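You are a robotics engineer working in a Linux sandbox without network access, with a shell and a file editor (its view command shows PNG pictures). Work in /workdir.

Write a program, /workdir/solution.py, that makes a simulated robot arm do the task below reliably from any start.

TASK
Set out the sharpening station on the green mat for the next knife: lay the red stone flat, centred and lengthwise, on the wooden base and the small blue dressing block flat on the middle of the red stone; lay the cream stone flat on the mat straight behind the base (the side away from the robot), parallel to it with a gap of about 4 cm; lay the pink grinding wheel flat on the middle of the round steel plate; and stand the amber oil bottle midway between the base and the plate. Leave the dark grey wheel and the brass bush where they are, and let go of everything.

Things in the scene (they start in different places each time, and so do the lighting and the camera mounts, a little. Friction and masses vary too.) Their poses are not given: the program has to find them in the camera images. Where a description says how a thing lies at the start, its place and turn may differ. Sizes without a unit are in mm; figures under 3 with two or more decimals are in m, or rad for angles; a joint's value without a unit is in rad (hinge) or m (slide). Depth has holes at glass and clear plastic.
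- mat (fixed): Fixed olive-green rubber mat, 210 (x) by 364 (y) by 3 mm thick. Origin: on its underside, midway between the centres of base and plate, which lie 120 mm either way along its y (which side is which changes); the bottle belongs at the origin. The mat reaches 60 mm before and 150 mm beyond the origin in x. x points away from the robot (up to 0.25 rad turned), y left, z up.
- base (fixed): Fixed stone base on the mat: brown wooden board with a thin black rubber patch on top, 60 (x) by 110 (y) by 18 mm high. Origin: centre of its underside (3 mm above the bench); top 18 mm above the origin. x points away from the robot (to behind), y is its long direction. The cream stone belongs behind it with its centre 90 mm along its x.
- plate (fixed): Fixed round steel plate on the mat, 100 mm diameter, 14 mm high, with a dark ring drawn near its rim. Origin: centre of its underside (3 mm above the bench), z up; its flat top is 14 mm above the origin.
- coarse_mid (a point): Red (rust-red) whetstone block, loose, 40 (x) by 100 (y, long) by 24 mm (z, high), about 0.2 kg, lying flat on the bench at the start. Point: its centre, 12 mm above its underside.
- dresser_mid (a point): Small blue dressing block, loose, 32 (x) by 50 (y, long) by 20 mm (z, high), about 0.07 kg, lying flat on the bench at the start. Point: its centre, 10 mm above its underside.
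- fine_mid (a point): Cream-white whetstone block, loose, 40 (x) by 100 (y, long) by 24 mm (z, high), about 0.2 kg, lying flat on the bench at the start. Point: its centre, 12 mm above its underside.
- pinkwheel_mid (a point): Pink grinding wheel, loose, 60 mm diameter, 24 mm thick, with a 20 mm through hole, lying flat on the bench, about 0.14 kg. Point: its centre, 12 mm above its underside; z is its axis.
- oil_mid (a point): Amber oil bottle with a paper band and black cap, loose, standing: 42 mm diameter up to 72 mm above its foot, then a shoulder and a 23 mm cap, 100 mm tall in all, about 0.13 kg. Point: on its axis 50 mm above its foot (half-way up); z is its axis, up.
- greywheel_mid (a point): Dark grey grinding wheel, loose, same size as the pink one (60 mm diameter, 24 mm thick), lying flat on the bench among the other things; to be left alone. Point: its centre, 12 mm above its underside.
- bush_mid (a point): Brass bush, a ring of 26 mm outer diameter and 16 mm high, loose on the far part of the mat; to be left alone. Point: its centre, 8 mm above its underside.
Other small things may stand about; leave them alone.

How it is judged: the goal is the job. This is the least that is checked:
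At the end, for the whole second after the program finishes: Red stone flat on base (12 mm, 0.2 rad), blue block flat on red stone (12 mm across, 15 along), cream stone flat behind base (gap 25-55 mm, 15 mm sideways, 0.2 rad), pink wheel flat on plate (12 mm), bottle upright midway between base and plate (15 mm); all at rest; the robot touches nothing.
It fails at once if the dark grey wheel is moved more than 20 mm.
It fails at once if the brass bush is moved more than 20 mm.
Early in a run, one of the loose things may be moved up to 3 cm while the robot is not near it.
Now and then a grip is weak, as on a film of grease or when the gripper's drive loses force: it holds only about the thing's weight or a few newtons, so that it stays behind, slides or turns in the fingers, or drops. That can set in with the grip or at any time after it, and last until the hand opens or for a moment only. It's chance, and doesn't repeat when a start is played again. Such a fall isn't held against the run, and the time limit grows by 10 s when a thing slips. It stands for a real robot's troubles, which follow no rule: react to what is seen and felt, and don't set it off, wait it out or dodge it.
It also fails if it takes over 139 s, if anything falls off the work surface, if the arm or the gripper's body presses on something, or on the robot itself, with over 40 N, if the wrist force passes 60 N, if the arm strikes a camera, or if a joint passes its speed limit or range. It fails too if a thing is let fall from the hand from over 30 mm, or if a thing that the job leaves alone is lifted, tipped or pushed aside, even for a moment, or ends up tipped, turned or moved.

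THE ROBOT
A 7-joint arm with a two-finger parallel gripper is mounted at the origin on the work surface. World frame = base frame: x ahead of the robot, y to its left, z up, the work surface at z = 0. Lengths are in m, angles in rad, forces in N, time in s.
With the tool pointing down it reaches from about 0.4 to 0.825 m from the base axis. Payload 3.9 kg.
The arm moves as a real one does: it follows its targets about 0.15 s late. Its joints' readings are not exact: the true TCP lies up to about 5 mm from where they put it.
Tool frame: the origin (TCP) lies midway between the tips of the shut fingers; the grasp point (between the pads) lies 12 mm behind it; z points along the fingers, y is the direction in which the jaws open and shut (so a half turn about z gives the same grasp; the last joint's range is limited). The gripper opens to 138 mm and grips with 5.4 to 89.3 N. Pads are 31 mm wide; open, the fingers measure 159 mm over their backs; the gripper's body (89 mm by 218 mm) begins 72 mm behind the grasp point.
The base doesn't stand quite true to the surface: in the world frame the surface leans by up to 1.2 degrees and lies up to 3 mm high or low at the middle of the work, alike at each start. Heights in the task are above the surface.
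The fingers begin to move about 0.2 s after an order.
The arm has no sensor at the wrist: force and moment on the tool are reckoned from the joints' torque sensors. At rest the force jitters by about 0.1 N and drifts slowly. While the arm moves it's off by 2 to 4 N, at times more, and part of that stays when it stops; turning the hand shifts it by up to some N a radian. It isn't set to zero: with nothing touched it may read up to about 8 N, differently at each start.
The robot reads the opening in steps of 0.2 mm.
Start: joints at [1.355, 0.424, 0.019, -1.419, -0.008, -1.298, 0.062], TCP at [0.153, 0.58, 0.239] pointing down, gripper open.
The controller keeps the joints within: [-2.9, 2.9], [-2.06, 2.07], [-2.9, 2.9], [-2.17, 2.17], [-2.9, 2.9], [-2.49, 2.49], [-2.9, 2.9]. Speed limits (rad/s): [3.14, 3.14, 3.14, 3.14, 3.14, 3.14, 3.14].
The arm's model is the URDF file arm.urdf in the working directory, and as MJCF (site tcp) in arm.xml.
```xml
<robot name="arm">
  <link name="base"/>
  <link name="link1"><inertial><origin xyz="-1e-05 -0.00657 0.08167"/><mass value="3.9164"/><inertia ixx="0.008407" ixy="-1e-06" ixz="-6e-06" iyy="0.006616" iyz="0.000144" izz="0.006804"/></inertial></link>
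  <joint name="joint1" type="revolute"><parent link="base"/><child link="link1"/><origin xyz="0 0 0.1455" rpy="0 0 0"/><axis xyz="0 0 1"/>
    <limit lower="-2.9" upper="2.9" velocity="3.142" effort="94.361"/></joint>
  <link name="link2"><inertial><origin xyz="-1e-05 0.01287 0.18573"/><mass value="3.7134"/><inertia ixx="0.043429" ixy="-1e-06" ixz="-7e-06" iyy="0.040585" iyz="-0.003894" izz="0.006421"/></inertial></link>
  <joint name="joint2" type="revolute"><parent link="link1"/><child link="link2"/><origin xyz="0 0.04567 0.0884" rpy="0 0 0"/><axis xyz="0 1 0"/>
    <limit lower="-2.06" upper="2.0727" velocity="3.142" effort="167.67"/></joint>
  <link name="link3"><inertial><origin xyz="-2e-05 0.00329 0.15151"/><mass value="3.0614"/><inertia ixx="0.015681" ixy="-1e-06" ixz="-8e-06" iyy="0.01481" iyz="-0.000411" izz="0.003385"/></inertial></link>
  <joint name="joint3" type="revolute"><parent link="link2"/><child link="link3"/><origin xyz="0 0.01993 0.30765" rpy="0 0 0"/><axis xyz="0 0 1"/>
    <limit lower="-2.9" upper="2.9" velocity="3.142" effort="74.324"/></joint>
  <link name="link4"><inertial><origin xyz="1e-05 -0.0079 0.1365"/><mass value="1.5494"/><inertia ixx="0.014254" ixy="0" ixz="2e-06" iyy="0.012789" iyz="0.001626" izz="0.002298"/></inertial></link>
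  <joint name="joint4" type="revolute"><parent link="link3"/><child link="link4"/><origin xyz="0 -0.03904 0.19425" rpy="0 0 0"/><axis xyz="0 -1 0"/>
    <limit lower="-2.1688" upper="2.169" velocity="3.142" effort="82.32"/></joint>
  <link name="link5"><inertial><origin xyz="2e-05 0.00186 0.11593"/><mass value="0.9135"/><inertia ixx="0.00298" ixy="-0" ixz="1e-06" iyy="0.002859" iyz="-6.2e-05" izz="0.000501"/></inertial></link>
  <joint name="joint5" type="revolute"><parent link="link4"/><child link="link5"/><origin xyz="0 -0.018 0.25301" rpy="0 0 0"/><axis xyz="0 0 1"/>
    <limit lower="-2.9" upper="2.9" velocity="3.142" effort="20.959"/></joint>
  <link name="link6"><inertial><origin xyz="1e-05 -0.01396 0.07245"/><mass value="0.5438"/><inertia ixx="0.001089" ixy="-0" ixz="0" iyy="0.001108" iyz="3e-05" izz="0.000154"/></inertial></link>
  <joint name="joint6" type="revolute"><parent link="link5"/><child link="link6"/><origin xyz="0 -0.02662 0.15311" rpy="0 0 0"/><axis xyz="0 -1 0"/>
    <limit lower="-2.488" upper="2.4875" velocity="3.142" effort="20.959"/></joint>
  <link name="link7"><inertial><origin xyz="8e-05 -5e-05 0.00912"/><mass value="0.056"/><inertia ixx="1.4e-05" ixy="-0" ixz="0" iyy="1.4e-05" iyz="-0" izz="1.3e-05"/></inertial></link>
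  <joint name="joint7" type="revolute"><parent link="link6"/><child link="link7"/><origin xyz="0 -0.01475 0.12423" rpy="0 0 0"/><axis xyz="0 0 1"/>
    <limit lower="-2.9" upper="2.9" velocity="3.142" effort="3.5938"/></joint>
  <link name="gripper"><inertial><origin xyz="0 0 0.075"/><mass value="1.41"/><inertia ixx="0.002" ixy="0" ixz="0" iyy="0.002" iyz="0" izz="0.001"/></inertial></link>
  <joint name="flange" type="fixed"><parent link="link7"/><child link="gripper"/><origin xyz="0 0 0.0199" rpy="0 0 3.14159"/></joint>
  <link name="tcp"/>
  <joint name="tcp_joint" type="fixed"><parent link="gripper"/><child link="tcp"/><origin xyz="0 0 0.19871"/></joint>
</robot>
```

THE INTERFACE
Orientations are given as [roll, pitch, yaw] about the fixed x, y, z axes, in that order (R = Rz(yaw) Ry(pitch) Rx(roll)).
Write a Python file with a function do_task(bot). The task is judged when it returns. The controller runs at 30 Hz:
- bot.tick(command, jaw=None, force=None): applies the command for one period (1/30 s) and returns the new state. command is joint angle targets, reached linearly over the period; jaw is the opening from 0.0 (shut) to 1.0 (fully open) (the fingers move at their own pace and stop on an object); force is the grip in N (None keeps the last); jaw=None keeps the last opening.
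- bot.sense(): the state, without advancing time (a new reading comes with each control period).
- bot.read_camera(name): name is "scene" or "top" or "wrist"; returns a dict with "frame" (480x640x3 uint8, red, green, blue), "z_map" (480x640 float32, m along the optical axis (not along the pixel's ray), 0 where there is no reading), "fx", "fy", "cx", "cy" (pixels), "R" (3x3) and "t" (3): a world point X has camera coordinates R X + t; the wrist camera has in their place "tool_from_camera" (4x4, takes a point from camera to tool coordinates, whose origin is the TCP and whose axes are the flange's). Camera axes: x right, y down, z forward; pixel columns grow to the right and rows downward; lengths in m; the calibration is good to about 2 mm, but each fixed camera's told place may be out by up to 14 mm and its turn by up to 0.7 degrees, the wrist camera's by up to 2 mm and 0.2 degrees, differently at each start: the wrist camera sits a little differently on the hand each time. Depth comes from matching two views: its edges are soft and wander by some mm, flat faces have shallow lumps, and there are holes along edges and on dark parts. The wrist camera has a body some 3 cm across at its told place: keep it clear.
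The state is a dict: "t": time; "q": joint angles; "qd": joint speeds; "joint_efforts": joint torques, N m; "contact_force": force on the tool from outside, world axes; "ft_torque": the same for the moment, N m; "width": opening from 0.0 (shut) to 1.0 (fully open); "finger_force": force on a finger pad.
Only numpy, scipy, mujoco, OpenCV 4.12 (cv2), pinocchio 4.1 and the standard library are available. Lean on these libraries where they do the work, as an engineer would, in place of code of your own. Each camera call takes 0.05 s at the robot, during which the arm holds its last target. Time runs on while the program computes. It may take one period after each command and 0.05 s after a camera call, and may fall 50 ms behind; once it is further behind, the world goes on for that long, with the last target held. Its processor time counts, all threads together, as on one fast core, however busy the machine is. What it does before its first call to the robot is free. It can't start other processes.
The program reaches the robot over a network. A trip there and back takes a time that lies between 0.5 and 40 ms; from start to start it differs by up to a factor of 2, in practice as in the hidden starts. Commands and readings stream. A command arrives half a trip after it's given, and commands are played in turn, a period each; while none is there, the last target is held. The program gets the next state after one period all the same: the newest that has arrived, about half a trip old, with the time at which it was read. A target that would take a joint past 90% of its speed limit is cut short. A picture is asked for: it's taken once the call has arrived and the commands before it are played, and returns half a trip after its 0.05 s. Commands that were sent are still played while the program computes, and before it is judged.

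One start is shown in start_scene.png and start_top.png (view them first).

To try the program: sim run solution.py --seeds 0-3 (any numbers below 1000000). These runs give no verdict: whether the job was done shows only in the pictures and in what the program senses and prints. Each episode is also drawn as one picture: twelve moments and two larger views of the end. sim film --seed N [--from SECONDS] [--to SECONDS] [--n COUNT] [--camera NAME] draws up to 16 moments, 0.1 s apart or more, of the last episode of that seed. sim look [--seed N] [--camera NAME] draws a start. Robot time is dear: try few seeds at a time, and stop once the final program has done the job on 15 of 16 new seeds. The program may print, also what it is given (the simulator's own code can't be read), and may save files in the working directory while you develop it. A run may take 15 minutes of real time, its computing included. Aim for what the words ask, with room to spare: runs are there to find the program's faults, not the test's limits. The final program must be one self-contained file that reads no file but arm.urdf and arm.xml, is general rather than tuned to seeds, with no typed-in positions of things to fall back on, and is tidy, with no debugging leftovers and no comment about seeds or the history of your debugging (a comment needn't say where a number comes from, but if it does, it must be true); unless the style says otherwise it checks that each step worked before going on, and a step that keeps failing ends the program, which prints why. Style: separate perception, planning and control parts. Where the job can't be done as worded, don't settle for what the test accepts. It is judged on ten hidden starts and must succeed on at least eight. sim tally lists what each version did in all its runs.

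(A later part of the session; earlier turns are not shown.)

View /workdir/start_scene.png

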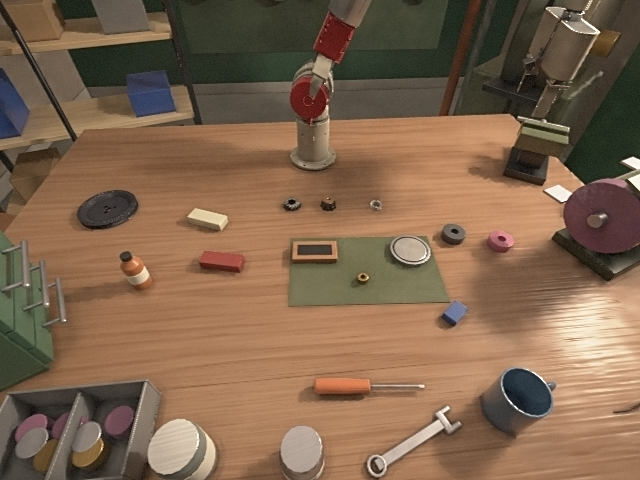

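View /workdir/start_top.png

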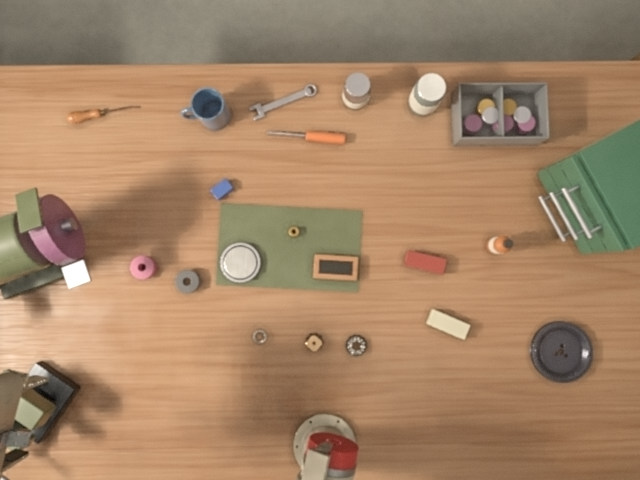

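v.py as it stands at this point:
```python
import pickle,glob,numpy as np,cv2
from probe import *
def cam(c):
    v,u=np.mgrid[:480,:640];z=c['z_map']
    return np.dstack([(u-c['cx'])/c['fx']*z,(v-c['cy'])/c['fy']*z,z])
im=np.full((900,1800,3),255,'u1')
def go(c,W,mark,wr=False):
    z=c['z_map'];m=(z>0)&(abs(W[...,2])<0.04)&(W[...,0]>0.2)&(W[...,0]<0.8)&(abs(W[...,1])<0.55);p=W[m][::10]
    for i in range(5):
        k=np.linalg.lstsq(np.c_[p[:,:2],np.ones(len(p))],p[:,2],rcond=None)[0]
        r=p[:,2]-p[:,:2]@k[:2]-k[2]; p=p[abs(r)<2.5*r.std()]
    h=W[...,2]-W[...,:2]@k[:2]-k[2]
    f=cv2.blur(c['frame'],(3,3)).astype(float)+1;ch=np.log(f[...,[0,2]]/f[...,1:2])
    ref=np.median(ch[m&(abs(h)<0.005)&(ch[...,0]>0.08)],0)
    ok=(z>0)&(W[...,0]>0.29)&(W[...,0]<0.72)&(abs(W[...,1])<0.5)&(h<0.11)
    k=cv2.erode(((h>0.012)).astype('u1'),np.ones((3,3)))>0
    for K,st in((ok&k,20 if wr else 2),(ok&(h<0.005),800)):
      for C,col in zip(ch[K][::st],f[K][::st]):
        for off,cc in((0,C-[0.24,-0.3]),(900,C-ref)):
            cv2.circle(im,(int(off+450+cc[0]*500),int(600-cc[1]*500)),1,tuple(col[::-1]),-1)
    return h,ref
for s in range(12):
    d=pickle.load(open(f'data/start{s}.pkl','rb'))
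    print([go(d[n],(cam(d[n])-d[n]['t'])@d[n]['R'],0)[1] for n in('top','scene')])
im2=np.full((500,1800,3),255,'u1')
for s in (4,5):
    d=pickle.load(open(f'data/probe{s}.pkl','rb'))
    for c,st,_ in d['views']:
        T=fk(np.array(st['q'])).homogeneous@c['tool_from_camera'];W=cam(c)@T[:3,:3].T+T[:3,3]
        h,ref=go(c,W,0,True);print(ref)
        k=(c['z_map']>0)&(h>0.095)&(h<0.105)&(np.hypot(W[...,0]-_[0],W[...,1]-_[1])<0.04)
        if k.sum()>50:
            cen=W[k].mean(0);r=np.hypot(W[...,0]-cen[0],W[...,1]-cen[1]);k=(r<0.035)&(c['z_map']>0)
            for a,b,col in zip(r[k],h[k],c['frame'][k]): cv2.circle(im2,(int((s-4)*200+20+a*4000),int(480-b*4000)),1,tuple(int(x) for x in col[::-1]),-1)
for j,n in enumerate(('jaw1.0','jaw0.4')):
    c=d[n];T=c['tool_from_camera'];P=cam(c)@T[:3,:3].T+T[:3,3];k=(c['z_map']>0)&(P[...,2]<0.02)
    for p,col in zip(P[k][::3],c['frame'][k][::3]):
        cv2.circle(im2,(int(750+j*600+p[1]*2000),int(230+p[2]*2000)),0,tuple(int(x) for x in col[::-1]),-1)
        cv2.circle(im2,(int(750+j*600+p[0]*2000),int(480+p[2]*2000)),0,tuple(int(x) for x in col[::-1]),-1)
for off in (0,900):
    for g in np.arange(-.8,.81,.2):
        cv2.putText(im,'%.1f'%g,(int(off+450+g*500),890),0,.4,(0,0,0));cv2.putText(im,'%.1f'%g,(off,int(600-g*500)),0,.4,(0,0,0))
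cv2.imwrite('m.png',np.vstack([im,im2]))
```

```bash
cd /workdir; cat > solution.py <<'E'
"""Sets out the sharpening station on the green mat.

Perception  turns pictures into poses of things and a map of obstacles.
Planning    chooses grasps and routes that keep clear of that map.
Control     plays the motions, watching the wrist force and the grip.
Job         orders the steps, checks each one and repeats it if need be.

Poses are 4x4 matrices in the world frame; units are m, rad, N and s. A thing's
frame lies at its centre, with y along its length and z up when it lies flat.
"""
from dataclasses import dataclass
from functools import cached_property
from itertools import product

import cv2
import numpy as np
import pinocchio as pin
from scipy.spatial.transform import Rotation

cv2.setNumThreads(1)


class Failure(Exception):
    """The job can't go on; the message says why."""


@dataclass(frozen=True)
class Thing:
    name: str
    shape: str      # "block", "disc" or "bottle"
    size: tuple     # along its own x, y and z
    colour: str

    @property
    def half(self):
        return np.array(self.size) / 2

    @property
    def round(self):
        return self.shape != "block"


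RED = Thing("red stone", "block", (0.040, 0.100, 0.024), "red")
BLUE = Thing("blue block", "block", (0.032, 0.050, 0.020), "blue")
CREAM = Thing("cream stone", "block", (0.040, 0.100, 0.024), "pale")
PINK = Thing("pink wheel", "disc", (0.060, 0.060, 0.024), "pink")
BOTTLE = Thing("oil bottle", "bottle", (0.042, 0.042, 0.100), "plain")
BASE = Thing("base", "block", (0.060, 0.110, 0.018), "plain")
PLATE = Thing("plate", "disc", (0.100, 0.100, 0.014), "plain")
LOOSE = (RED, CREAM, PINK, BLUE, BOTTLE)    # in the preferred order of work

MAT_THICKNESS = 0.003
BASE_TO_PLATE = 0.240
CREAM_BEHIND_BASE = 0.090
BOTTLE_BODY = 0.072         # height of the bottle's full-width part

MAX_OPENING = 0.138
PAD_HALF_WIDTH = 0.0155
FINGER_THICKNESS = 0.0105
GRASP_POINT = 0.012         # behind the TCP
NEAR_REACH, FAR_REACH = 0.425, 0.825
PERIOD = 1 / 30

X, Y, Z = np.eye(3)


# ------------------------------------------------------------------ geometry

def unit(v):
    return v / np.linalg.norm(v)


def wrap(angle):
    return (angle + np.pi) % (2 * np.pi) - np.pi


def pose_of(rotation, position):
    pose = np.eye(4)
    pose[:3, :3], pose[:3, 3] = rotation, position
    return pose


def frame(z, y, position):
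    """The pose with the given z axis and its y axis as near to `y` as can be."""
    z = unit(z)
    x = unit(np.cross(y, z))
    return pose_of(np.column_stack([x, np.cross(z, x), z]), position)


def turn(rotation_vector):
    return pose_of(Rotation.from_rotvec(rotation_vector).as_matrix(), 0)


def shifted(pose, offset):
    """`pose` moved by `offset` in world axes."""
    return pose_of(pose[:3, :3], pose[:3, 3] + offset)


def transform(pose, points):
    """Points (n, 3) carried by a pose (4, 4) or by a stack of poses (m, 4, 4)."""
    return points @ np.swapaxes(pose[..., :3, :3], -1, -2) + pose[..., None, :3, 3]


def lattice(xs, ys, zs):
    return np.array(list(product(xs, ys, zs)))


def lies_flat(pose):
    """Whether a thing's own z axis is the one that points most nearly up."""
    return np.argmax(np.abs(pose[2, :3])) == 2


def covers(thing, pose, points, margin):
    """Which points lie within `margin` of the thing's bounding box or cylinder."""
    local = np.abs(transform(np.linalg.inv(pose), points))
    inside = np.all(local < thing.half + margin, axis=1)
    if thing.round:
        inside &= np.hypot(local[:, 0], local[:, 1]) < thing.half[0] + margin
    return inside


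def pose_error(thing, pose, goal):
    """Distance and angle between two poses of a thing, allowing for its symmetry."""
    relative = np.linalg.inv(goal) @ pose
    upright = relative[2, 2] if thing is BOTTLE else abs(relative[2, 2])
    aligned = upright if thing.round else min(upright, abs(relative[1, 1]))
    return np.linalg.norm(relative[:3, 3]), np.arccos(np.clip(aligned, -1, 1))


# ---------------------------------------------------------------- perception

class View:
    """One picture as world points, heights above the bench and colour classes."""

    def __init__(self, shot, tool=None):
        self.shot, self.tool, self.close = shot, tool, tool is not None
        if self.close:
            self.camera = tool @ shot["tool_from_camera"]
        else:
            self.camera = np.linalg.inv(pose_of(shot["R"], shot["t"]))
        self.depth = cv2.medianBlur(np.asarray(shot["z_map"], np.float32), 5)
        rows, cols = self.depth.shape
        right = ((np.arange(cols) - shot["cx"]) / shot["fx"]).astype(np.float32)
        down = ((np.arange(rows) - shot["cy"]) / shot["fy"]).astype(np.float32)
        self.local = cv2.merge([self.depth * right, self.depth * down[:, None], self.depth])
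        self.points = cv2.transform(self.local, self.camera[:3])

    @cached_property
    def in_tool(self):
        return cv2.transform(self.local, np.asarray(self.shot["tool_from_camera"])[:3])

    @cached_property
    def valid(self):
        """Pixels that have a depth and don't show the gripper."""
        valid = self.depth > 0
        if self.close:
            x, y, z = cv2.split(self.in_tool)
            hand = valid & (z < 0.02) & (np.abs(x) < 0.055) & (np.abs(y) < 0.12)
            valid &= cv2.dilate(hand.astype(np.uint8), np.ones((7, 7))) == 0
        return valid

    @cached_property
    def smooth(self):
        """Pixels away from jumps in depth, where readings hang in mid-air."""
        jump = cv2.morphologyEx(self.depth, cv2.MORPH_GRADIENT, np.ones((3, 3)))
        return jump < (0.007 if self.close else 0.025)

    @cached_property
    def tint(self):
        """log(red / green), log(blue / green) and log(green) for each pixel."""
        picture = cv2.blur(np.asarray(self.shot["frame"], np.float32) + 1, (3, 3))
        red, green, blue = cv2.split(cv2.log(picture))
        return red - green, blue - green, green

    @cached_property
    def bench(self):
        """The bench as the plane z = bench @ (x, y, 1)."""
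        sparse = np.s_[::6, ::6]
        points = self.points[sparse].astype(float)
        low = self.valid[sparse] & (np.abs(points[..., 2]) < 0.05)
        if low.sum() < 100:
            raise Failure("the bench is not in view")
        on_mat = self.tint[0][sparse][low] < 0.04
        z = points[low][:, 2] - MAT_THICKNESS * on_mat
        basis = np.c_[points[low][:, :2], np.ones(len(z))]
        plane = np.array([0, 0, np.median(z)])
        for band in (0.02, 0.01, 0.005, 0.003, 0.002):
            near = np.abs(z - basis @ plane) < band
            plane = np.linalg.lstsq(basis[near], z[near], rcond=None)[0]
        return plane

    @property
    def up(self):
        return unit(np.array([-self.bench[0], -self.bench[1], 1]))

    @cached_property
    def height(self):
        a, b, c = self.bench
        return cv2.transform(self.points, np.array([[-a, -b, 1, -c]]))

    @cached_property
    def colours(self):
        """Masks by colour. Hues are reckoned from the bench's, which takes out the lighting."""
        red, blue, green = self.tint
        wood = (self.valid & (np.abs(self.height) < 0.005) & (red > 0.08))[::6, ::6]
        wood_red, wood_blue, wood_green = (np.median(c[::6, ::6][wood]) for c in self.tint)
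        strength, hue = cv2.cartToPolar(red, blue, angleInDegrees=True)
        hue = (hue - np.float32(np.degrees(np.arctan2(wood_blue, wood_red)) % 360 - 360 - 60)) % 360 - 60
        strength /= np.hypot(wood_red, wood_blue)
        masks = {"red": (hue > 18) & (hue <= 47) & (strength > 0.6),
                 "pink": (hue > 47) & (hue < 100) & (strength > 0.45),
                 "blue": (hue > 130) & (hue < 220) & (strength > 0.35),
                 "amber": (np.abs(hue) <= 18) & (strength > 1.15)}
        masks["plain"] = ~(masks["red"] | masks["pink"] | masks["blue"])
        masks["pale"] = masks["plain"] & (red < 0.6 * wood_red) & (green > wood_green - 0.3)
        return masks

    def patches(self, mask, lowest, bridge=False):
        """Pixel indices of each connected patch of `mask` that is above `lowest` and in reach.

        Pixels of `bridge` join the parts of a patch without belonging to it.
        """
        raised = self.valid & (self.height > lowest) & (self.height < 0.14)
        joined = cv2.morphologyEx((raised & (mask | bridge)).astype(np.uint8),
                                  cv2.MORPH_OPEN, np.ones((3, 3)))
        count, labels, stats, _ = cv2.connectedComponentsWithStats(joined, connectivity=4)
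        fewest = 150 if self.close else 25
        for label in range(1, count):
            left, top, width, tall, area = stats[label]
            if area < fewest:
                continue
            window = np.s_[top:top + tall, left:left + width]
            rows, cols = np.nonzero((labels[window] == label) & mask[window])
            pixels = rows + top, cols + left
            if len(rows) >= fewest:
                distance = np.linalg.norm(self.points[pixels][:, :2].mean(axis=0))
                if 0.3 < distance < 0.86:
                    yield pixels


def outline(points, normal):
    """Centre, long direction, length and width of the points' outline, seen along `normal`."""
    plane = frame(normal, Y, points.mean(axis=0))
    hull = cv2.convexHull(transform(np.linalg.inv(plane), points)[:, :2].astype(np.float32))
    centre, sides, degrees = cv2.minAreaRect(hull)
    angle = np.radians(degrees) + (np.pi / 2 if sides[1] > sides[0] else 0)
    direction = plane[:3, :3] @ [np.cos(angle), np.sin(angle), 0]
    return (plane @ [*centre, 0, 1])[:3], direction, max(sides), min(sides)


def top_face(view, points):
    """Points and normal of the largest face that looks upward."""
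    level = points @ view.up
    band = 0.002 if view.close else 0.006
    face, normal = np.abs(level - np.percentile(level, 65)) < band, view.up
    if view.close:
        rng = np.random.default_rng(0)
        a, b, c = points[rng.integers(len(points), size=(3, 60))]
        normals = np.cross(b - a, c - a)
        normals /= np.linalg.norm(normals, axis=1, keepdims=True) + 1e-12
        near = np.abs(points @ normals.T - np.sum(a * normals, axis=1)) < band
        votes = near.sum(axis=0) * (np.abs(normals[:, 2]) > 0.7)
        if votes.max() > 1.15 * face.sum():
            face = near[:, votes.argmax()]
            normal = np.linalg.eigh(np.cov(points[face].T))[1][:, 0]
            normal = normal * np.sign(normal[2])
    return points[face], normal


def fit_flat_sided(view, thing, pixels):
    """Ways in which a block or disc may explain a patch, as (misfit, pose)."""
    points = view.points[pixels].astype(float)
    face, normal = top_face(view, points)
    if len(face) < 10:
        return
    centre, direction, length, width = outline(face, normal)
    top = np.percentile(view.height[pixels], 90)
    rests = [(1, 0, 2)] if thing.round else [(1, 0, 2), (1, 2, 0), (0, 2, 1)]
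    for long, short, tall in rests:
        misfit = abs(length - thing.size[long]) + abs(width - thing.size[short])
        misfit += max(0, thing.size[tall] - top)
        rotation = np.zeros((3, 3))
        rotation[:, long], rotation[:, tall] = direction, normal
        rotation[:, short] = np.cross(rotation[:, (short + 1) % 3], rotation[:, (short + 2) % 3])
        yield misfit + 0.003 * (tall != 2), pose_of(rotation, centre - normal * thing.half[tall])
    if thing is PINK and top > 0.05:    # standing on its rim
        crown = points[view.height[pixels] > top - 0.018]
        centre, direction, length, width = outline(crown, view.up)
        centre[2] = np.percentile(crown[:, 2], 97) - thing.half[0]
        misfit = abs(length - 0.055) + abs(width - thing.size[2])
        yield misfit, frame(np.cross(direction, view.up), view.up, centre)


def fit_bottle(view, pixels):
    """Ways in which the bottle, standing or lying, may explain a patch, as (misfit, pose)."""
    if view.colours["amber"][pixels].mean() < 0.08:
        return
    points, heights = view.points[pixels].astype(float), view.height[pixels]
    top = np.percentile(heights, 97)
    radius, _, half_height = BOTTLE.half
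    if top > 0.08:
        shoulders = points[heights > top - 0.04]
        centre, _, length, _ = outline(shoulders, view.up)
        cap = points[heights > top - 0.003]
        if view.close:
            centre, _, _, _ = outline(cap, view.up)
        centre[2] = np.median(cap[:, 2])
        misfit = abs(length - 2 * radius) + max(0, 2 * half_height - 0.005 - top)
        yield misfit, frame(view.up, Y, centre - view.up * half_height)
        return
    # Lying: the highest strip is the body's ridge, and the dark cap is beyond one end of it.
    ridge = points[heights > top - 0.009]
    centre, axis, length, width = outline(ridge, view.up)
    along = (ridge - centre) @ axis
    crest = np.abs((ridge - centre) @ np.cross(axis, view.up)) < 0.005
    if crest.sum() < 5:
        return
    slope, crest_z = np.polyfit(along[crest], ridge[crest, 2], 1)
    axis = unit(np.r_[axis[:2], slope])
    centre[2] = crest_z - radius
    nearby = view.valid & (np.linalg.norm(view.points - centre.astype(np.float32), axis=2) < 0.075)
    nearby &= view.height > 0.012
    cap_points = [np.sum(np.linalg.norm(view.points[nearby] - (centre + s * axis * (length / 2 + 0.014)
                                                               + 0.010 * view.up), axis=1) < 0.009)
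                  for s in (1, -1)]
    axis = axis * (1 if cap_points[0] >= cap_points[1] else -1)
    misfit = max(0, abs(length - BOTTLE_BODY - 0.004) - 0.004) + max(0, abs(width - 0.032) - 0.005)
    yield misfit, frame(axis, view.up, centre + axis * (half_height - length / 2))


def detect(view, thing):
    """The pose of a thing in a view, or None if it isn't seen whole."""
    fits, mask = [], view.colours[thing.colour]
    if thing is BOTTLE:
        for pixels in view.patches(mask, 0.031):
            fits += fit_bottle(view, pixels)
    else:
        bridge = view.colours["blue"] if thing is RED else False
        for pixels in view.patches(mask, 0.010, bridge):
            fits += fit_flat_sided(view, thing, pixels)
    misfit, pose = min(fits, key=lambda fit: fit[0], default=(np.inf, None))
    return pose if misfit < (0.012 if view.close else 0.024) else None


def pose_in_hand(view, thing, expected, floor):
    """A held thing's pose in the tool frame, or None if it can't be made out.

    The pads leave it free to slide in the tool's x-z plane and to turn about y, so
    its profile in that plane is matched to the corner that faces the camera.
    """
    seen = (view.depth > 0) & (view.points[..., 2] > floor)
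    seen &= np.abs(view.in_tool[..., 1]) < min(thing.half[0] - 0.009, 0.012)
    reach = np.abs(expected[:3, :3]) @ thing.half
    points = view.in_tool[seen].astype(float)
    near = (np.abs(points[:, 0] - expected[0, 3]) < reach[0] + 0.02) & (points[:, 2] > -0.078)
    near &= points[:, 2] < expected[2, 3] + reach[2] + 0.025
    cells, counts = np.unique(np.round(points[near][:, [0, 2]] / 0.001), axis=0, return_counts=True)
    profile = cells[counts >= 2] * 0.001
    if len(profile) < 15:
        return None
    best = (0, None)
    for pitch in np.radians(np.arange(-40, 40.1, 0.5)):
        side, top = np.array([np.cos(pitch), -np.sin(pitch)]), np.array([-np.sin(pitch), -np.cos(pitch)])
        gaps = profile @ np.column_stack([side, top])
        corner = gaps.max(axis=0)
        score = np.sum(np.clip(1 - (corner - gaps).min(axis=1) / 0.003, 0, 1))
        if score > best[0]:
            centre = side * (corner[0] - 0.0005 - reach[0]) + top * (corner[1] - 0.0005 - reach[2])
            best = score, (pitch, centre)
    if best[0] < 10:
        return None
    pitch, centre = best[1]
    rotation = turn(pitch * Y)[:3, :3] @ expected[:3, :3] if abs(pitch) > 0.07 else expected[:3, :3]
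    return pose_of(rotation, [centre[0], expected[1, 3], centre[1]])


class Obstacles:
    """Points on everything that stands above the bench, kept up to date by wrist views."""

    def __init__(self, view, arm_points):
        points = view.points[view.valid & view.smooth & (view.height > 0.010)].astype(float)
        points[:, 2] -= np.c_[points[:, :2], np.ones(len(points))] @ view.bench
        for point in arm_points:
            points = points[np.linalg.norm(points - point, axis=1) > 0.15]
        self.points = points

    def update(self, view):
        """Replaces the points that a view sees, or sees through, with what it shows."""
        x, y, z = transform(np.linalg.inv(view.camera), self.points).T
        ahead = np.maximum(z, 1e-3)
        cols = np.round(x / ahead * view.shot["fx"] + view.shot["cx"]).astype(int)
        rows = np.round(y / ahead * view.shot["fy"] + view.shot["cy"]).astype(int)
        seen = (z > 0.05) & (rows >= 0) & (cols >= 0)
        seen &= (rows < view.depth.shape[0]) & (cols < view.depth.shape[1])
        seen[seen] = view.depth[rows[seen], cols[seen]] > z[seen] - 0.015
        fresh = (view.valid & view.smooth & (view.height > 0.008))[::2, ::2]
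        self.points = np.vstack([self.points[~seen], view.points[::2, ::2][fresh]])

    def without(self, thing, pose, margin=0.005):
        return self.points[~covers(thing, pose, self.points, margin)]


# ------------------------------------------------------------------ planning

class Kinematics:
    """Forward and inverse kinematics of the TCP."""

    LIMITS = np.array([2.8, 2.0, 2.8, 2.155, 2.8, 2.15, 2.85])

    def __init__(self):
        self.model = pin.buildModelFromUrdf("arm.urdf")
        self.data = self.model.createData()
        self.tcp = self.model.getFrameId("tcp")

    def forward(self, q):
        pin.framesForwardKinematics(self.model, self.data, q)
        return self.data.oMf[self.tcp].homogeneous.copy()

    def skeleton(self, q):
        """Points along the arm from its foot to the TCP."""
        tip = self.forward(q)[:3, 3]
        joints = [placement.translation.copy() for placement in self.data.oMi] + [tip]
        return np.vstack([np.linspace(a, b, 5) for a, b in zip(joints, joints[1:])])

    def inverse(self, pose, seed):
        """Joint angles near `seed` that reach `pose` with joint 3 as in the seed, or None."""
        q = seed.copy()
        for _ in range(40):
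            now = self.forward(q)
            error = np.r_[pose[:3, 3] - now[:3, 3], pin.log3(pose[:3, :3] @ now[:3, :3].T), seed[2] - q[2]]
            if np.abs(error).max() < 1e-4:
                return q if np.all(np.abs(q) < self.LIMITS) else None
            jacobian = np.vstack([pin.computeFrameJacobian(self.model, self.data, q, self.tcp,
                                                           pin.LOCAL_WORLD_ALIGNED), np.eye(7)[2]])
            step = np.linalg.solve(jacobian.T @ jacobian + 1e-5 * np.eye(7), jacobian.T @ error)
            q += step * min(1, 0.4 / np.abs(step).max())
        return None

    def solve(self, pose):
        """Elbow-up joint angles for a pose, or None."""
        bearing = np.arctan2(pose[1, 3], pose[0, 3])
        return self.inverse(pose, np.array([bearing, 0.5, 0, -1.5, 0, -1.15, twist(pose)]))

    def trace(self, poses, seeds):
        """Joint angles through a row of nearby poses, or None if one is out of reach."""
        path = []
        for pose, seed, previous in zip(poses, seeds, [seeds[0], *seeds]):
            q = self.inverse(pose, path[-1] + seed - previous if path else seed)
            if q is None or (path and np.abs(q - path[-1]).max() > 0.5):
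                return None
            path.append(q)
        return np.array(path)

    def line(self, q, end):
        """Joint angles along a straight line from `q` to the nearby pose `end`, or None."""
        start = self.forward(q)
        move = end[:3, 3] - start[:3, 3]
        spin = pin.log3(end[:3, :3] @ start[:3, :3].T)
        steps = np.linspace(0, 1, 2 + int(np.linalg.norm(move) / 0.02))
        poses = [pose_of(pin.exp3(s * spin) @ start[:3, :3], start[:3, 3] + s * move) for s in steps]
        return self.trace(poses, [q] * len(steps))


def twist(pose):
    """About the angle of the last joint: zero when the camera is on the far side of the hand."""
    bearing = np.arctan2(pose[..., 1, 3], pose[..., 0, 3])
    return wrap(bearing - np.arctan2(pose[..., 0, 1], -pose[..., 1, 1]))


def pointing_down(position, angle):
    """The tool pose at `position` that points down with the given twist."""
    yaw = np.arctan2(position[1], position[0]) - angle
    return frame(-Z, np.array([np.sin(yaw), -np.cos(yaw), 0]), position)


def backed_off(pose, distance):
    return shifted(pose, -distance * pose[:3, 2])


def finger_points(opening):
    faces = opening / 2 + np.array([0, FINGER_THICKNESS])
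    return lattice(np.linspace(-PAD_HALF_WIDTH, PAD_HALF_WIDTH, 3), np.r_[faces, -faces], [0, -0.03, -0.06])


# Points on the gripper's body, the wrist camera and the wrist, a little oversize.
BODY_POINTS = np.vstack([
    lattice(np.linspace(-0.047, 0.047, 6), np.linspace(-0.112, 0.112, 12), [-0.076]),
    lattice([-0.047, 0.047], np.linspace(-0.112, 0.112, 7), [-0.13]),
    lattice([0.055, 0.1], [-0.035, 0.015], [-0.155, -0.2]),
    lattice([-0.06, 0, 0.06], [-0.06, 0, 0.06], [-0.22, -0.3, -0.38])])


def thing_points(thing):
    """Points on a thing's top and bottom, in its own frame."""
    a, b, c = thing.half
    if thing.round:
        ring = [(a * np.cos(t), a * np.sin(t)) for t in np.arange(12) * np.pi / 6] + [(0, 0)]
        return np.array([(x, y, z) for x, y in ring for z in (-c, c)])
    return lattice(np.linspace(-a, a, 3), np.linspace(-b, b, 6), [-c, c])


class HeightMap:
    """The tops of obstacles on a grid, in layers that are grown sideways by one cell each."""

    CELL, CORNER, SHAPE, LAYERS = 0.0025, np.array([-0.15, -0.9]), (480, 720), 8

    def __init__(self, points, bench):
        self.bench = bench
        tops = np.full(self.SHAPE, -1, np.float32)
        points = points[np.argsort(points[:, 2])]
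        tops[self.cells(points)] = points[:, 2]
        self.layers = [tops]
        for i in range(self.LAYERS):
            kernel = cv2.getStructuringElement((cv2.MORPH_RECT, cv2.MORPH_CROSS)[i % 2], (3, 3))
            self.layers.append(cv2.dilate(self.layers[-1], kernel))

    def cells(self, points):
        index = ((points[..., :2] - self.CORNER) / self.CELL).astype(int)
        return np.clip(index[..., 0], 0, self.SHAPE[0] - 1), np.clip(index[..., 1], 0, self.SHAPE[1] - 1)

    def floor(self, points):
        return points[..., :2] @ self.bench[:2] + self.bench[2]

    def clearance(self, points):
        """For each set of points (..., n, 3), its sideways distance from obstacles, up to 15 mm."""
        cells, z = self.cells(points), points[..., 2]
        free = sum(np.all(layer[cells] < z, axis=-1) for layer in self.layers[1:7])
        return self.CELL * free * np.all(z > self.floor(points) + 0.003, axis=-1)

    def rise(self, points):
        """How far each set of points (..., n, 3) must rise to be over all that is within 2 cm."""
        ground = np.maximum(self.layers[-1][self.cells(points)], self.floor(points) + MAT_THICKNESS)
        return np.max(ground - points[..., 2], axis=-1)

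    @cached_property
    def room(self):
        """Each cell's distance from the nearest obstacle."""
        return self.CELL * cv2.distanceTransform((self.layers[1] < -0.5).astype(np.uint8), cv2.DIST_L2, 3)


@dataclass
class Transfer:
    """How to move a thing from one pose to another."""
    thing: Thing
    pick: np.ndarray        # tool pose
    held: np.ndarray        # the thing's pose in the tool frame
    goal: np.ndarray        # the thing's pose at the end
    width: float            # of the thing between the pads
    opening: float          # of the jaws on the way in
    clearance: float

    @property
    def place(self):
        return self.goal @ np.linalg.inv(self.held)


class Planner:
    TIP_HEIGHT = 0.005      # of the fingertips over what the thing rests on
    RELEASE_GAP = 0.008     # on either side of the thing
    APPROACH = 0.04         # straight run along the fingers, in and out
    HEADROOM = 0.025        # over obstacles on the way

    def __init__(self, kinematics):
        self.kinematics = kinematics

    def grasps(self, thing, pose):
        """Grasps as (cost, tool pose in the thing's frame, width).

        A thing lying flat is taken from straight above. One that has tipped over is taken
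        aslant, so that the hand is also clear of the bench once the thing has been righted.
        """
        def tip(half, lean):
            lowest = -half + self.TIP_HEIGHT + PAD_HALF_WIDTH * np.sin(lean)
            return max(-GRASP_POINT * np.cos(lean), lowest)

        if lies_flat(pose):
            if thing.round:
                jaws = [(0, turn(a * Z)[:3, 0], 0, thing.size[0]) for a in np.arange(24) * np.pi / 12]
            else:
                slides = (0, -0.012, 0.012) if thing.size[1] > 0.08 else (0,)
                jaws = [(60 * abs(slide), s * X, slide, thing.size[0]) for s in (1, -1) for slide in slides]
                jaws += [(2, s * Y, 0, thing.size[1]) for s in (1, -1)]
            for (cost, jaw, slide, width), shallower in product(jaws, (0, 0.005, 0.009)):
                if shallower == 0 or pose[2, 2] < 0.998:
                    position = slide * Y + (tip(thing.half[2], 0) + shallower) * Z
                    yield cost + 300 * shallower, frame(-Z, jaw, position), width
            return
        axis = np.argmax(np.abs(pose[2, :3]))
        up = np.eye(3)[axis] * np.sign(pose[2, axis])
        for lean, s in product(np.radians([45, 33, 57]), (1, -1)):
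            position = up * tip(thing.half[axis], lean) + Z * tip(thing.half[2], np.pi / 2 - lean)
            grasp = frame(-np.cos(lean) * up - np.sin(lean) * Z, s * np.cross(up, Z), position)
            yield 2 * abs(lean - np.pi / 4), grasp, thing.size[1 - axis]

    def transfer(self, thing, pose, goals, ground, twist_now, jaws_at_goal):
        """The best Transfer of a thing to one of the poses `goals`, or None."""
        def clearance(tools, opening):
            hand = np.vstack([finger_points(opening), BODY_POINTS])
            sweep = np.vstack([hand, hand - self.APPROACH * Z])
            return ground.clearance(transform(tools, sweep))

        def risk(distance):
            return 0.03 / np.maximum(distance, 1e-6) - 2

        load = thing_points(thing) + 0.005 * Z
        goals = np.array([goal for goal in goals if ground.clearance(transform(goal, load)) > 0])
        if len(goals) == 0:
            return None
        either_way_up = thing is not BOTTLE and not lies_flat(pose)
        options = []
        for start in [pose, pose @ turn(np.pi * Y)] if either_way_up else [pose]:
            for cost, grasp, width in self.grasps(thing, start):
                pick, places = start @ grasp, goals @ grasp
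                gaps = [(clearance(pick, width + 2 * gap), gap) for gap in (0.014, 0.009, 0.005)]
                room_in, gap = min(gaps, key=lambda option: risk(option[0]) + risk(option[1]))
                if room_in == 0:
                    continue
                room_out = clearance(places, width + 2 * self.RELEASE_GAP)
                costs = cost + risk(room_in) + risk(gap) + risk(room_out)
                costs += 0.3 * (abs(twist(pick) - twist_now) + np.abs(twist(places) - twist(pick)))
                costs += 0.8 * (1 - places[:, :3, 1] @ jaws_at_goal)
                for goal, total, room in zip(goals, costs, room_out):
                    if room > 0:
                        options.append((total, pick, grasp, goal, width, gap, min(room, room_in, gap)))
        options.sort(key=lambda option: option[0])
        for _, pick, grasp, goal, width, gap, room in options[:150]:
            if self.reachable(pick) and self.reachable(goal @ grasp):
                return Transfer(thing, pick, np.linalg.inv(grasp), goal, width, width + 2 * gap, room)
        return None

    def reachable(self, tool):
        q = self.kinematics.solve(tool) if abs(twist(tool)) < 2.75 else None
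        return (q is not None and abs(q[5]) > 0.15
                and self.kinematics.inverse(shifted(backed_off(tool, self.APPROACH), 0.08 * Z), q) is not None)

    def route(self, q, end, points, ground, avoid=None):
        """Joint paths that take the tool up, across and to a pose over `end`, as low as is safe.

        `points` outline the hand and its load in the tool frame. With `avoid`, a HeightMap,
        the route bends so as not to carry the load over the things on it.
        """
        kinematics = self.kinematics
        q_end = kinematics.solve(end)
        if q_end is None:
            raise Failure(f"{np.round(end[:3, 3], 3)} is out of reach")
        start = kinematics.forward(q)
        a, b = start[:2, 3], end[:2, 3]
        count = 3 + int(max(np.linalg.norm(b - a) / 0.02, np.abs(q_end - q).max() / 0.12))
        s = np.linspace(0, 1, count)[:, None]
        seeds = q + s * (q_end - q)
        poses = np.array([kinematics.forward(seed) for seed in seeds])
        poses[:, 2, 3] = 0

        def bent(sideways, onward):
            knee = a + onward * (b - a) + sideways * np.array([a[1] - b[1], b[0] - a[0]])
            bent_poses = poses.copy()
            bent_poses[:, :2, 3] = xy = (1 - s) ** 2 * a + 2 * s * (1 - s) * knee + s ** 2 * b
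            level = ground.rise(transform(bent_poses, points)).max() + self.HEADROOM
            steps = np.linalg.norm(np.diff(xy, axis=0), axis=1)
            cost = steps.sum() + 3 * max(level, min(start[2, 3], end[2, 3]))
            if avoid is not None:
                cost += 8 * steps @ np.clip(1 - avoid.room[avoid.cells(xy[1:])] / 0.07, 0, 1)
            return cost, level, bent_poses

        bends = [(0, 0.5), *product((-0.8, -0.5, -0.3, -0.15, 0.15, 0.3, 0.5, 0.8), (0.25, 0.75))]
        for _, level, path in sorted((bent(*bend) for bend in bends), key=lambda option: option[0]):
            path[:, 2, 3] = np.linspace(max(level, start[2, 3]), max(level, end[2, 3]), count)
            across = kinematics.trace(path, seeds)
            up = kinematics.line(q, path[0])
            if across is not None and up is not None:
                return up, across
        raise Failure(f"there is no clear route to {np.round(end[:3, 3], 3)}")


def goal_poses(thing, goal, any_turn=False):
    """The poses that count as `goal`, given the thing's symmetry."""
    count = 24 if thing.round or any_turn else 2
    return [goal @ turn(2 * np.pi * i / count * Z) for i in range(count)]


def free_spots(thing, near, ground, mat_centre):
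    """Flat poses for a thing on bare bench, the nearest to the point `near` first."""
    spots = lattice(np.arange(0.3, 0.7, 0.02), np.arange(-0.46, 0.47, 0.02), [0])
    distance = np.linalg.norm(spots, axis=1)
    good = (distance > NEAR_REACH + 0.05) & (distance < FAR_REACH - 0.1)
    good &= ground.room[ground.cells(spots)] > np.hypot(*thing.half[:2]) + 0.03
    good &= np.linalg.norm(spots[:, :2] - mat_centre[:2], axis=1) > 0.26
    spots = spots[good]
    spots[:, 2] = ground.floor(spots) + thing.half[2]
    spots = spots[np.argsort(np.linalg.norm(spots - near, axis=1))]
    return [frame(np.r_[-ground.bench[:2], 1], Y, spot) for spot in spots[:25:6]]


# ------------------------------------------------------------------- control

class Arm:
    """Plays joint paths smoothly and works the gripper."""

    JOINT_SPEED = np.array([0.9, 0.9, 0.9, 1.2, 1.5, 1.5, 2.0])
    GRIP_FORCE = 25.0

    def __init__(self, bot, kinematics):
        self.bot, self.kinematics = bot, kinematics
        self.state = bot.sense()
        self.target = self.q
        self.jaw = 1.0

    @property
    def q(self):
        return np.array(self.state["q"], float)

    @property
    def tool(self):
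        return self.kinematics.forward(self.q)

    @property
    def opening(self):
        return self.state["width"] * MAX_OPENING

    @property
    def force(self):
        return np.array(self.state["contact_force"], float)

    def tick(self, target=None):
        if target is not None:
            self.target = target
        self.state = self.bot.tick(self.target, jaw=self.jaw, force=self.GRIP_FORCE)

    def wait(self, seconds, until=lambda: False):
        """Holds still for a time, or until a condition is met; says whether it was."""
        for _ in range(round(seconds / PERIOD)):
            self.tick()
            if until():
                return True
        return False

    def settle(self, within=0.004):
        wanted = self.kinematics.forward(self.target)[:3, 3]
        self.wait(1.2, lambda: np.abs(self.state["qd"]).max() < 0.02
                  and np.linalg.norm(self.tool[:3, 3] - wanted) < within)

    def schedule(self, legs, smoothing):
        """Joint targets, one a period, along legs of (joint path, tool speed)."""
        knots, times = [self.target], [0.0]
        for path, speed in legs:
            for q in path:
                distance = np.linalg.norm(self.kinematics.forward(q)[:3, 3]
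                                          - self.kinematics.forward(knots[-1])[:3, 3])
                times.append(times[-1] + max(distance / speed, 1e-6,
                                             np.max(np.abs(q - knots[-1]) / self.JOINT_SPEED)))
                knots.append(q)
            if np.abs(path[-1] - path[0]).max() > 0.003:    # a pause keeps the corner tight
                times.append(times[-1] + 0.4 * smoothing)
                knots.append(knots[-1])
        window = np.hanning(round(smoothing / PERIOD) + 2)[1:-1]
        clock = np.arange(-len(window), times[-1] / PERIOD + len(window)) * PERIOD
        targets = np.column_stack([np.convolve(np.interp(clock, times, joint), window / window.sum(), "valid")
                                   for joint in np.transpose(knots)])
        moving = np.flatnonzero(np.abs(targets - targets[-1]).max(axis=1) > 1e-7)
        return targets[1:moving[-1] + 2] if len(moving) else targets[-1:]

    def move(self, legs, push_limit=20.0, watch=lambda: False, smoothing=0.7):
        """Plays legs of (joint path, tool speed). Returns "done", "touched" or "stopped".

        The arm gives way at once if the wrist force changes by more than `push_limit`,
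        and brakes along the path if `watch` comes true.
        """
        targets = self.schedule(legs, smoothing)
        tail = np.repeat(targets[-1:], 5, axis=0)   # the arm is this far behind its targets
        targets = np.vstack([targets, tail])
        resting = self.force
        for i, target in enumerate(targets):
            self.tick(target)
            if np.linalg.norm(self.force - resting) > push_limit:
                for q in np.linspace(self.target, self.q, 3)[1:]:
                    self.tick(q)
                return "touched"
            if watch():
                for index in i + np.cumsum(np.linspace(1, 0, 10)[1:-1]):
                    self.tick(np.array([np.interp(index, range(len(targets)), j) for j in targets.T]))
                return "stopped"
        return "done"

    def line(self, end, speed, **options):
        path = self.kinematics.line(self.target, end)
        if path is None:
            raise Failure(f"{np.round(end[:3, 3], 3)} is out of reach")
        return self.move([(path, speed)], **options)

    def set_opening(self, opening):
        self.jaw = min(1.0, opening / MAX_OPENING)

    def open_to(self, opening):
        self.set_opening(opening)
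        if not self.wait(1.5, lambda: self.opening > min(opening, MAX_OPENING) - 0.003):
            raise Failure("the gripper does not open")

    def grip(self, width):
        """Shuts the jaws; says whether they hold something of the expected width."""
        self.jaw = 0.0
        openings = []

        def at_rest():
            openings.append(self.opening)
            return len(openings) > 10 and np.ptp(openings[-4:]) < 0.0003
        self.wait(1.5, at_rest)
        return abs(self.opening - width) < 0.005

    def look(self, camera="wrist"):
        if camera != "wrist":
            return View(self.bot.read_camera(camera))
        self.settle()
        shot = self.bot.read_camera(camera)
        self.state = self.bot.sense()
        return View(shot, self.tool)


# ----------------------------------------------------------------------- job

class Job:
    LOOK_HEIGHT = 0.15
    TOLERANCE = (0.005, 0.06)   # distance and angle from the goal that count as in place
    TRIES = 5
    TRAVEL_SPEED, CARRY_SPEED, VERTICAL_SPEED, TOUCH_SPEED = 0.4, 0.25, 0.15, 0.012

    def __init__(self, bot):
        kinematics = Kinematics()
        self.planner = Planner(kinematics)
        self.arm = Arm(bot, kinematics)
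        self.poses = {}                 # where each thing was last seen or left
        self.bench = np.zeros(3)        # the bench's plane in the last wrist view
        self.fixed_camera_error = {}
        self.obstacles = None
        self.jaws_at_goal = None

    def say(self, message):
        print(f"{self.arm.state['t']:6.1f} s  {message}")

    def run(self):
        self.survey()
        pending = list(LOOSE)
        for _ in range(3):
            while pending:
                thing = self.choose(pending)
                self.set_out(thing)
                pending.remove(thing)
                if thing is RED and BLUE not in pending and not self.in_place(BLUE):
                    pending.append(BLUE)
            pending = self.inspect()
            if not pending:
                self.say("the station is set out")
                return
        raise Failure("things keep getting out of place: " + ", ".join(t.name for t in pending))

    # Finding things

    def survey(self):
        """Finds everything roughly with the fixed cameras, then the base and plate exactly."""
        views = {name: self.arm.look(name) for name in ("top", "scene")}
        self.obstacles = Obstacles(views["top"], self.planner.kinematics.skeleton(self.arm.q))
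        rough = {name: {thing: self.spot(view, thing) for thing in (BASE, PLATE, *LOOSE)}
                 for name, view in views.items()}
        source = {}
        for thing in (BASE, PLATE, *LOOSE):
            source[thing] = next((name for name in views if rough[name][thing] is not None), None)
            if source[thing] is None:
                raise Failure(f"the {thing.name} is nowhere to be seen")
            self.poses[thing] = rough[source[thing]][thing]

        # All looking and placing on the mat is done with the hand turned the same
        # way, so that errors in the wrist camera's mounting cancel.
        across = np.cross(self.poses[BASE][:3, 1], Z)
        tools = [frame(-Z, s * across, self.poses[BASE][:3, 3]) for s in (1, -1)]
        self.jaws_at_goal = min(tools, key=lambda tool: abs(twist(tool)))[:3, 1]
        for thing in sorted((BASE, PLATE), key=lambda t: -self.poses[t][1, 3] * self.arm.tool[1, 3]):
            tool = frame(-Z, self.jaws_at_goal, self.poses[thing][:3, 3])
            self.poses[thing] = detect(self.look_from(tool), thing)
            if self.poses[thing] is None:
                raise Failure(f"the wrist camera can't make out the {thing.name}")
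        spacing = np.linalg.norm(self.poses[BASE][:3, 3] - self.poses[PLATE][:3, 3])
        if abs(spacing - BASE_TO_PLATE) > 0.012:
            raise Failure(f"base and plate seem to be {spacing:.3f} m apart")

        for name in views:
            errors = [(rough[name][t] - self.poses[t])[:3, 3] * (1, 1, 0)
                      for t in (BASE, PLATE) if rough[name][t] is not None]
            self.fixed_camera_error[name] = np.mean(errors, axis=0) if errors else np.zeros(3)
        for thing in LOOSE:
            self.poses[thing] = shifted(self.poses[thing], -self.fixed_camera_error[source[thing]])
        self.obstacles.correct(-self.fixed_camera_error["top"])

    @staticmethod
    def spot(view, thing):
        """A thing's rough pose from a fixed camera, with heights reckoned from the bench."""
        pose = detect(view, thing)
        return None if pose is None else shifted(pose, -(view.bench @ [*pose[:2, 3], 1]) * Z)

    def look_from(self, tool, height=LOOK_HEIGHT):
        """Takes a wrist view from above the tool pose `tool` and updates the map with it."""
        self.travel(pose_of(tool[:3, :3], [*tool[:2, 3], height]))
        view = self.arm.look()
        self.obstacles.update(view)
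        self.bench = view.bench
        return view

    def over(self, position, angle=None):
        """A tool pose that points down at `position`, or as near to it as the arm can look."""
        distance = np.linalg.norm(position[:2])
        position = position * np.clip(distance, NEAR_REACH - 0.04, FAR_REACH - 0.03) / distance
        angle = twist(self.arm.tool) if angle is None else angle
        return pointing_down(position, np.clip(angle, -2.7, 2.7))

    def find(self, thing, angle=None, may_move=False):
        """Measures a thing from above. One that may be moving has to be seen twice in one place."""
        for attempt in range(6):
            believed = self.poses[thing]
            tool = self.over(believed[:3, 3], angle)
            pose = detect(self.look_from(tool, self.LOOK_HEIGHT + 0.03 * (attempt % 3)), thing)
            if pose is None:
                self.say(f"the {thing.name} is not where expected")
                self.search(thing)
                may_move = True
                continue
            self.poses[thing] = pose
            if np.linalg.norm(pose[:2, 3] - believed[:2, 3]) < (0.006 if may_move else 0.05):
                return
        raise Failure(f"can't get a steady view of the {thing.name}")

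    def search(self, thing):
        """Looks for a lost thing with the fixed cameras, if need be with the arm moved aside."""
        for aside in (False, True):
            if aside:
                side = -np.sign(self.poses[thing][1, 3]) or 1
                self.travel(self.over(np.array([NEAR_REACH, side * NEAR_REACH, 0.4]) * 0.75))
            for name, error in self.fixed_camera_error.items():
                pose = self.spot(self.arm.look(name), thing)
                if pose is not None:
                    self.poses[thing] = shifted(pose, -error)
                    return

    def inspect(self):
        """Looks over the whole mat and returns the things that seem out of place."""
        tool = frame(-Z, self.jaws_at_goal, self.goal(BOTTLE)[:3, 3])
        view = self.look_from(shifted(tool, -0.03 * tool[:3, 0]), self.LOOK_HEIGHT + 0.06)
        doubtful = []
        for thing in LOOSE:
            pose = detect(view, thing)
            if pose is None or np.any(np.greater(pose_error(thing, pose, self.poses[thing]), (0.006, 0.08))):
                doubtful.append(thing)
        for thing in doubtful:
            self.find(thing)
        return [thing for thing in LOOSE if not self.in_place(thing)]

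    # Deciding what goes where

    def goal(self, thing):
        base, plate = self.poses[BASE], self.poses[PLATE]
        if thing in (RED, BLUE, PINK):
            support = {RED: BASE, BLUE: RED, PINK: PLATE}[thing]
            pose = self.poses[support]
            return shifted(pose, (support.half[2] + thing.half[2]) * pose[:3, 2])
        under_base = base[:3, 3] - BASE.half[2] * base[:3, 2]
        if thing is CREAM:
            foot = under_base + CREAM_BEHIND_BASE * base[:3, 0] * np.sign(base[0, 0])
            return pose_of(base[:3, :3], foot + thing.half[2] * base[:3, 2])
        foot = (under_base + plate[:3, 3] - PLATE.half[2] * plate[:3, 2]) / 2
        up = unit(base[:3, 2] + plate[:3, 2])
        return frame(up, base[:3, 1], foot + thing.half[2] * up)

    def in_place(self, thing):
        return np.all(np.less(pose_error(thing, self.poses[thing], self.goal(thing)), self.TOLERANCE))

    def plan(self, thing, aside=False, margin=0.005):
        """A Transfer of a thing to its goal, or to a free spot on the bench, or None."""
        pose = self.poses[thing]
        ground = HeightMap(self.obstacles.without(thing, pose, margin), self.bench)
        if aside:
            spots = free_spots(thing, pose[:3, 3], ground, self.goal(BOTTLE)[:3, 3])
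            choices = [goal_poses(thing, spot, any_turn=True) for spot in spots]
        else:
            choices = [goal_poses(thing, self.goal(thing))]
        plans = (self.planner.transfer(thing, pose, goals, ground, twist(self.arm.tool), self.jaws_at_goal)
                 for goals in choices)
        return next((plan for plan in plans if plan is not None), None)

    def choose(self, pending):
        """The first thing in the preferred order with room to grasp it, or else the one with most."""
        room = {}
        for thing in LOOSE:
            if thing in pending and not (thing is BLUE and RED in pending):
                plan = self.plan(thing, margin=0.015)
                room[thing] = 0 if plan is None else plan.clearance
                if room[thing] >= 0.009:
                    break
        return max(room, key=room.get)

    # Moving things

    def set_out(self, thing):
        """Puts a thing in its place, going over it again until it is seen to be there."""
        plan = self.plan(thing, margin=0.015)
        self.find(thing, None if plan is None else twist(plan.pick))
        for _ in range(self.TRIES):
            if self.in_place(thing):
                break
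            if thing is RED and covers(RED, self.poses[RED], self.poses[BLUE][None, :3, 3] - 0.02 * Z, 0.01):
                self.clear_away(BLUE)
                self.find(RED)
            plan = self.plan(thing) or self.plan(thing, aside=True)
            if plan is None:
                raise Failure(f"there is no room to grasp the {thing.name}")
            self.find(thing, may_move=not self.carry_out(plan))
        distance, angle = pose_error(thing, self.poses[thing], self.goal(thing))
        if not self.in_place(thing):
            raise Failure(f"the {thing.name} is still {distance:.3f} m and {angle:.2f} rad out")
        self.say(f"the {thing.name} is in place, within {1000 * distance:.1f} mm and {angle:.3f} rad")

    def clear_away(self, thing):
        self.find(thing)
        for _ in range(self.TRIES):
            plan = self.plan(thing, aside=True)
            if plan is None:
                break
            done = self.carry_out(plan)
            self.find(thing, may_move=not done)
            if done:
                return
        raise Failure(f"can't get the {thing.name} out of the way")

    def travel(self, end):
        """Moves the empty hand to `end`, or to as low over it as is safe, opening it on the way."""
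        arm = self.arm
        hand = np.vstack([finger_points(MAX_OPENING), finger_points(arm.opening), BODY_POINTS])
        up, across = self.planner.route(arm.target, end, hand, HeightMap(self.obstacles.points, self.bench))
        arm.set_opening(MAX_OPENING)
        if arm.move([(up, self.VERTICAL_SPEED), (across, self.TRAVEL_SPEED)], 25) != "done":
            raise Failure("the hand ran into something")

    def carry_out(self, plan):
        """Picks, carries and places a thing; says whether that went as planned."""
        done = self.pick(plan) and self.carry(plan) and self.place(plan)
        self.withdraw()
        return done

    def pick(self, plan):
        arm, thing, kinematics = self.arm, plan.thing, self.planner.kinematics
        ground = HeightMap(self.obstacles.points, self.bench)
        hand = np.vstack([finger_points(plan.opening), BODY_POINTS])
        ready = backed_off(plan.pick, Planner.APPROACH)
        arm.set_opening(plan.opening)
        up, across = self.planner.route(arm.target, shifted(ready, 0.03 * Z), hand, ground)
        down = kinematics.line(across[-1], ready)
        inward = None if down is None else kinematics.line(down[-1], plan.pick)
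        if inward is None:
            raise Failure(f"the {thing.name} is out of reach")
        arm.move([(up, self.VERTICAL_SPEED), (across, self.VERTICAL_SPEED), (down, self.VERTICAL_SPEED)])
        if arm.move([(inward, 0.08)], push_limit=10, smoothing=0.4) != "done":
            self.say(f"touched something on the way in to the {thing.name}")
            return False
        arm.settle(0.0015)
        if not arm.grip(plan.width):
            self.say(f"the jaws stopped at {1000 * arm.opening:.0f} mm on the {thing.name}")
            arm.open_to(plan.opening)
            return False
        self.obstacles.points = self.obstacles.without(thing, self.poses[thing])
        return True

    def carry(self, plan):
        arm, thing = self.arm, plan.thing
        ground = HeightMap(self.obstacles.points, self.bench)
        others = self.obstacles.points
        for support in (BASE, PLATE):
            others = others[~covers(support, self.poses[support], others, 0.008)]
        points = np.vstack([finger_points(plan.width), BODY_POINTS, transform(plan.held, thing_points(thing))])
        up, across = self.planner.route(arm.target, plan.place, points, ground, HeightMap(others, self.bench))
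        gripped = arm.opening
        outcome = arm.move([(up, 0.1), (across, self.CARRY_SPEED)],
                           watch=lambda: abs(arm.opening - gripped) > 0.003)
        if outcome == "done":
            return True
        self.recover(plan)
        return False

    def place(self, plan):
        """Sets the held thing down on its goal, allowing for how it really sits in the hand."""
        arm, thing = self.arm, plan.thing
        gripped = arm.opening
        if plan.place[2, 2] < -0.98:
            floor = plan.goal[2, 3] - thing.half[2] + 0.010
            held = pose_in_hand(arm.look(), thing, plan.held, floor)
            if held is not None:
                self.say(f"in hand {np.round(1000 * (held - plan.held)[:3, 3], 1)} {pose_error(thing, held, plan.held)[1]:.3f}")
                plan.held = held

        def slipped():
            return abs(arm.opening - gripped) > 0.003
        outcome = arm.line(shifted(plan.place, 0.004 * Z), 0.08, push_limit=9, watch=slipped, smoothing=0.5)
        if outcome == "done":
            arm.settle(0.001)
            outcome = arm.line(shifted(plan.place, -0.004 * Z), self.TOUCH_SPEED,
                               push_limit=4.5, watch=slipped, smoothing=0.15)
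        self.say(f"{outcome} {np.round(1000 * (arm.tool - plan.place)[:3, 3], 1)}")
        if outcome == "stopped":
            self.recover(plan)
            return False
        arm.open_to(plan.width + 2 * Planner.RELEASE_GAP)
        self.poses[thing] = plan.goal
        return True

    def recover(self, plan):
        """After the grip has changed: lowers whatever is still in the hand before letting go."""
        arm, thing = self.arm, plan.thing
        arm.wait(0.4)
        self.poses[thing] = arm.tool @ plan.held
        if arm.opening < 0.006:
            self.say(f"the {thing.name} slipped out of the hand")
            return
        self.say(f"the {thing.name} moved in the hand; setting it down")
        ground = HeightMap(self.obstacles.points, self.bench)
        tool = arm.kinematics.forward(arm.target)
        hand = np.vstack([finger_points(arm.opening), BODY_POINTS])
        drop = ground.rise(transform(tool, hand)) + 0.003
        arm.line(shifted(tool, min(drop, 0) * Z), 0.03, push_limit=6, smoothing=0.3)
        self.poses[thing] = arm.tool @ plan.held
        arm.open_to(max(arm.opening, plan.width) + 2 * Planner.RELEASE_GAP)

    def withdraw(self):
        """Backs the hand out along its fingers and raises it to the height for looking."""
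        arm = self.arm
        clear = backed_off(arm.kinematics.forward(arm.target), Planner.APPROACH)
        if clear[2, 2] > -0.998:
            arm.line(clear, 0.1, smoothing=0.4)
        arm.line(shifted(clear, max(0, self.LOOK_HEIGHT - clear[2, 3]) * Z), self.VERTICAL_SPEED)


def do_task(bot):
    job = Job(bot)
    try:
        job.run()
    except Failure as failure:
        job.say(f"giving up: {failure}")
E
python - <<'E'
s=open('solution.py').read()
s=s.replace('''        self.points = points

    def update''','''        self.points, self.rough = points, len(points)    # the first `rough` are the fixed camera's

    def correct(self, offset):
        """Shifts what is left of the fixed camera's points, once its error is known."""
        self.points[:self.rough] += offset

    def update''').replace('''        self.points = np.vstack([self.points[~seen]''','''        self.rough -= seen[:self.rough].sum()
        self.points = np.vstack([self.points[~seen]''')
open('solution.py','w').write(s)
E
cat > t_perc.py <<'E'
import pickle,time,numpy as np
from solution import *
np.set_printoptions(precision=3,suppress=True,linewidth=220)
K=Kinematics()
ALL=(BASE,PLATE,*LOOSE)
def best(view,thing):
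    fits, mask = [], view.colours[thing.colour]
    if thing is BOTTLE:
        for p in view.patches(mask, 0.031): fits += fit_bottle(view, p)
    else:
        for p in view.patches(mask, 0.010, view.colours["blue"] if thing is RED else False): fits += fit_flat_sided(view, thing, p)
    return sorted(fits,key=lambda f:f[0])
if __name__=='__main__':
  for s in range(12):
    d=pickle.load(open(f'data/start{s}.pkl','rb'))
    for n in('top','scene'):
        t=time.process_time();v=View(d[n]);o=[]
        for th in ALL:
            f=best(v,th)
            o.append(f"{th.name[:4]} {f[0][1][0,3]:.2f},{f[0][1][1,3]:+.2f} {'F' if lies_flat(f[0][1]) else 'T'}{f[0][0]*1000:2.0f}/{min(99,f[1][0]*1000) if len(f)>1 else 99:2.0f}" if f else th.name[:4]+' -----------------')
        print(s,n[0],' | '.join(o),round(time.process_time()-t,2))
  for s in (4,5):
    d=pickle.load(open(f'data/probe{s}.pkl','rb'))
    for c,st,_ in d['views']:
        q=np.array(st['q']);v=View(c,K.forward(q));o=[]
        for th in ALL:
            f=best(v,th)
            if f and f[0][0]<0.02: o.append(f"{th.name[:4]} {f[0][1][:3,3]*1000//0.1/10} {np.arctan2(f[0][1][0,1],f[0][1][1,1])%np.pi:.3f} {'F' if lies_flat(f[0][1]) else 'T'}{f[0][0]*1000:.1f}")
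        print(s,round(q[6],2),round(twist(K.forward(q)),2),' | '.join(o))
E
python t_perc.py
```

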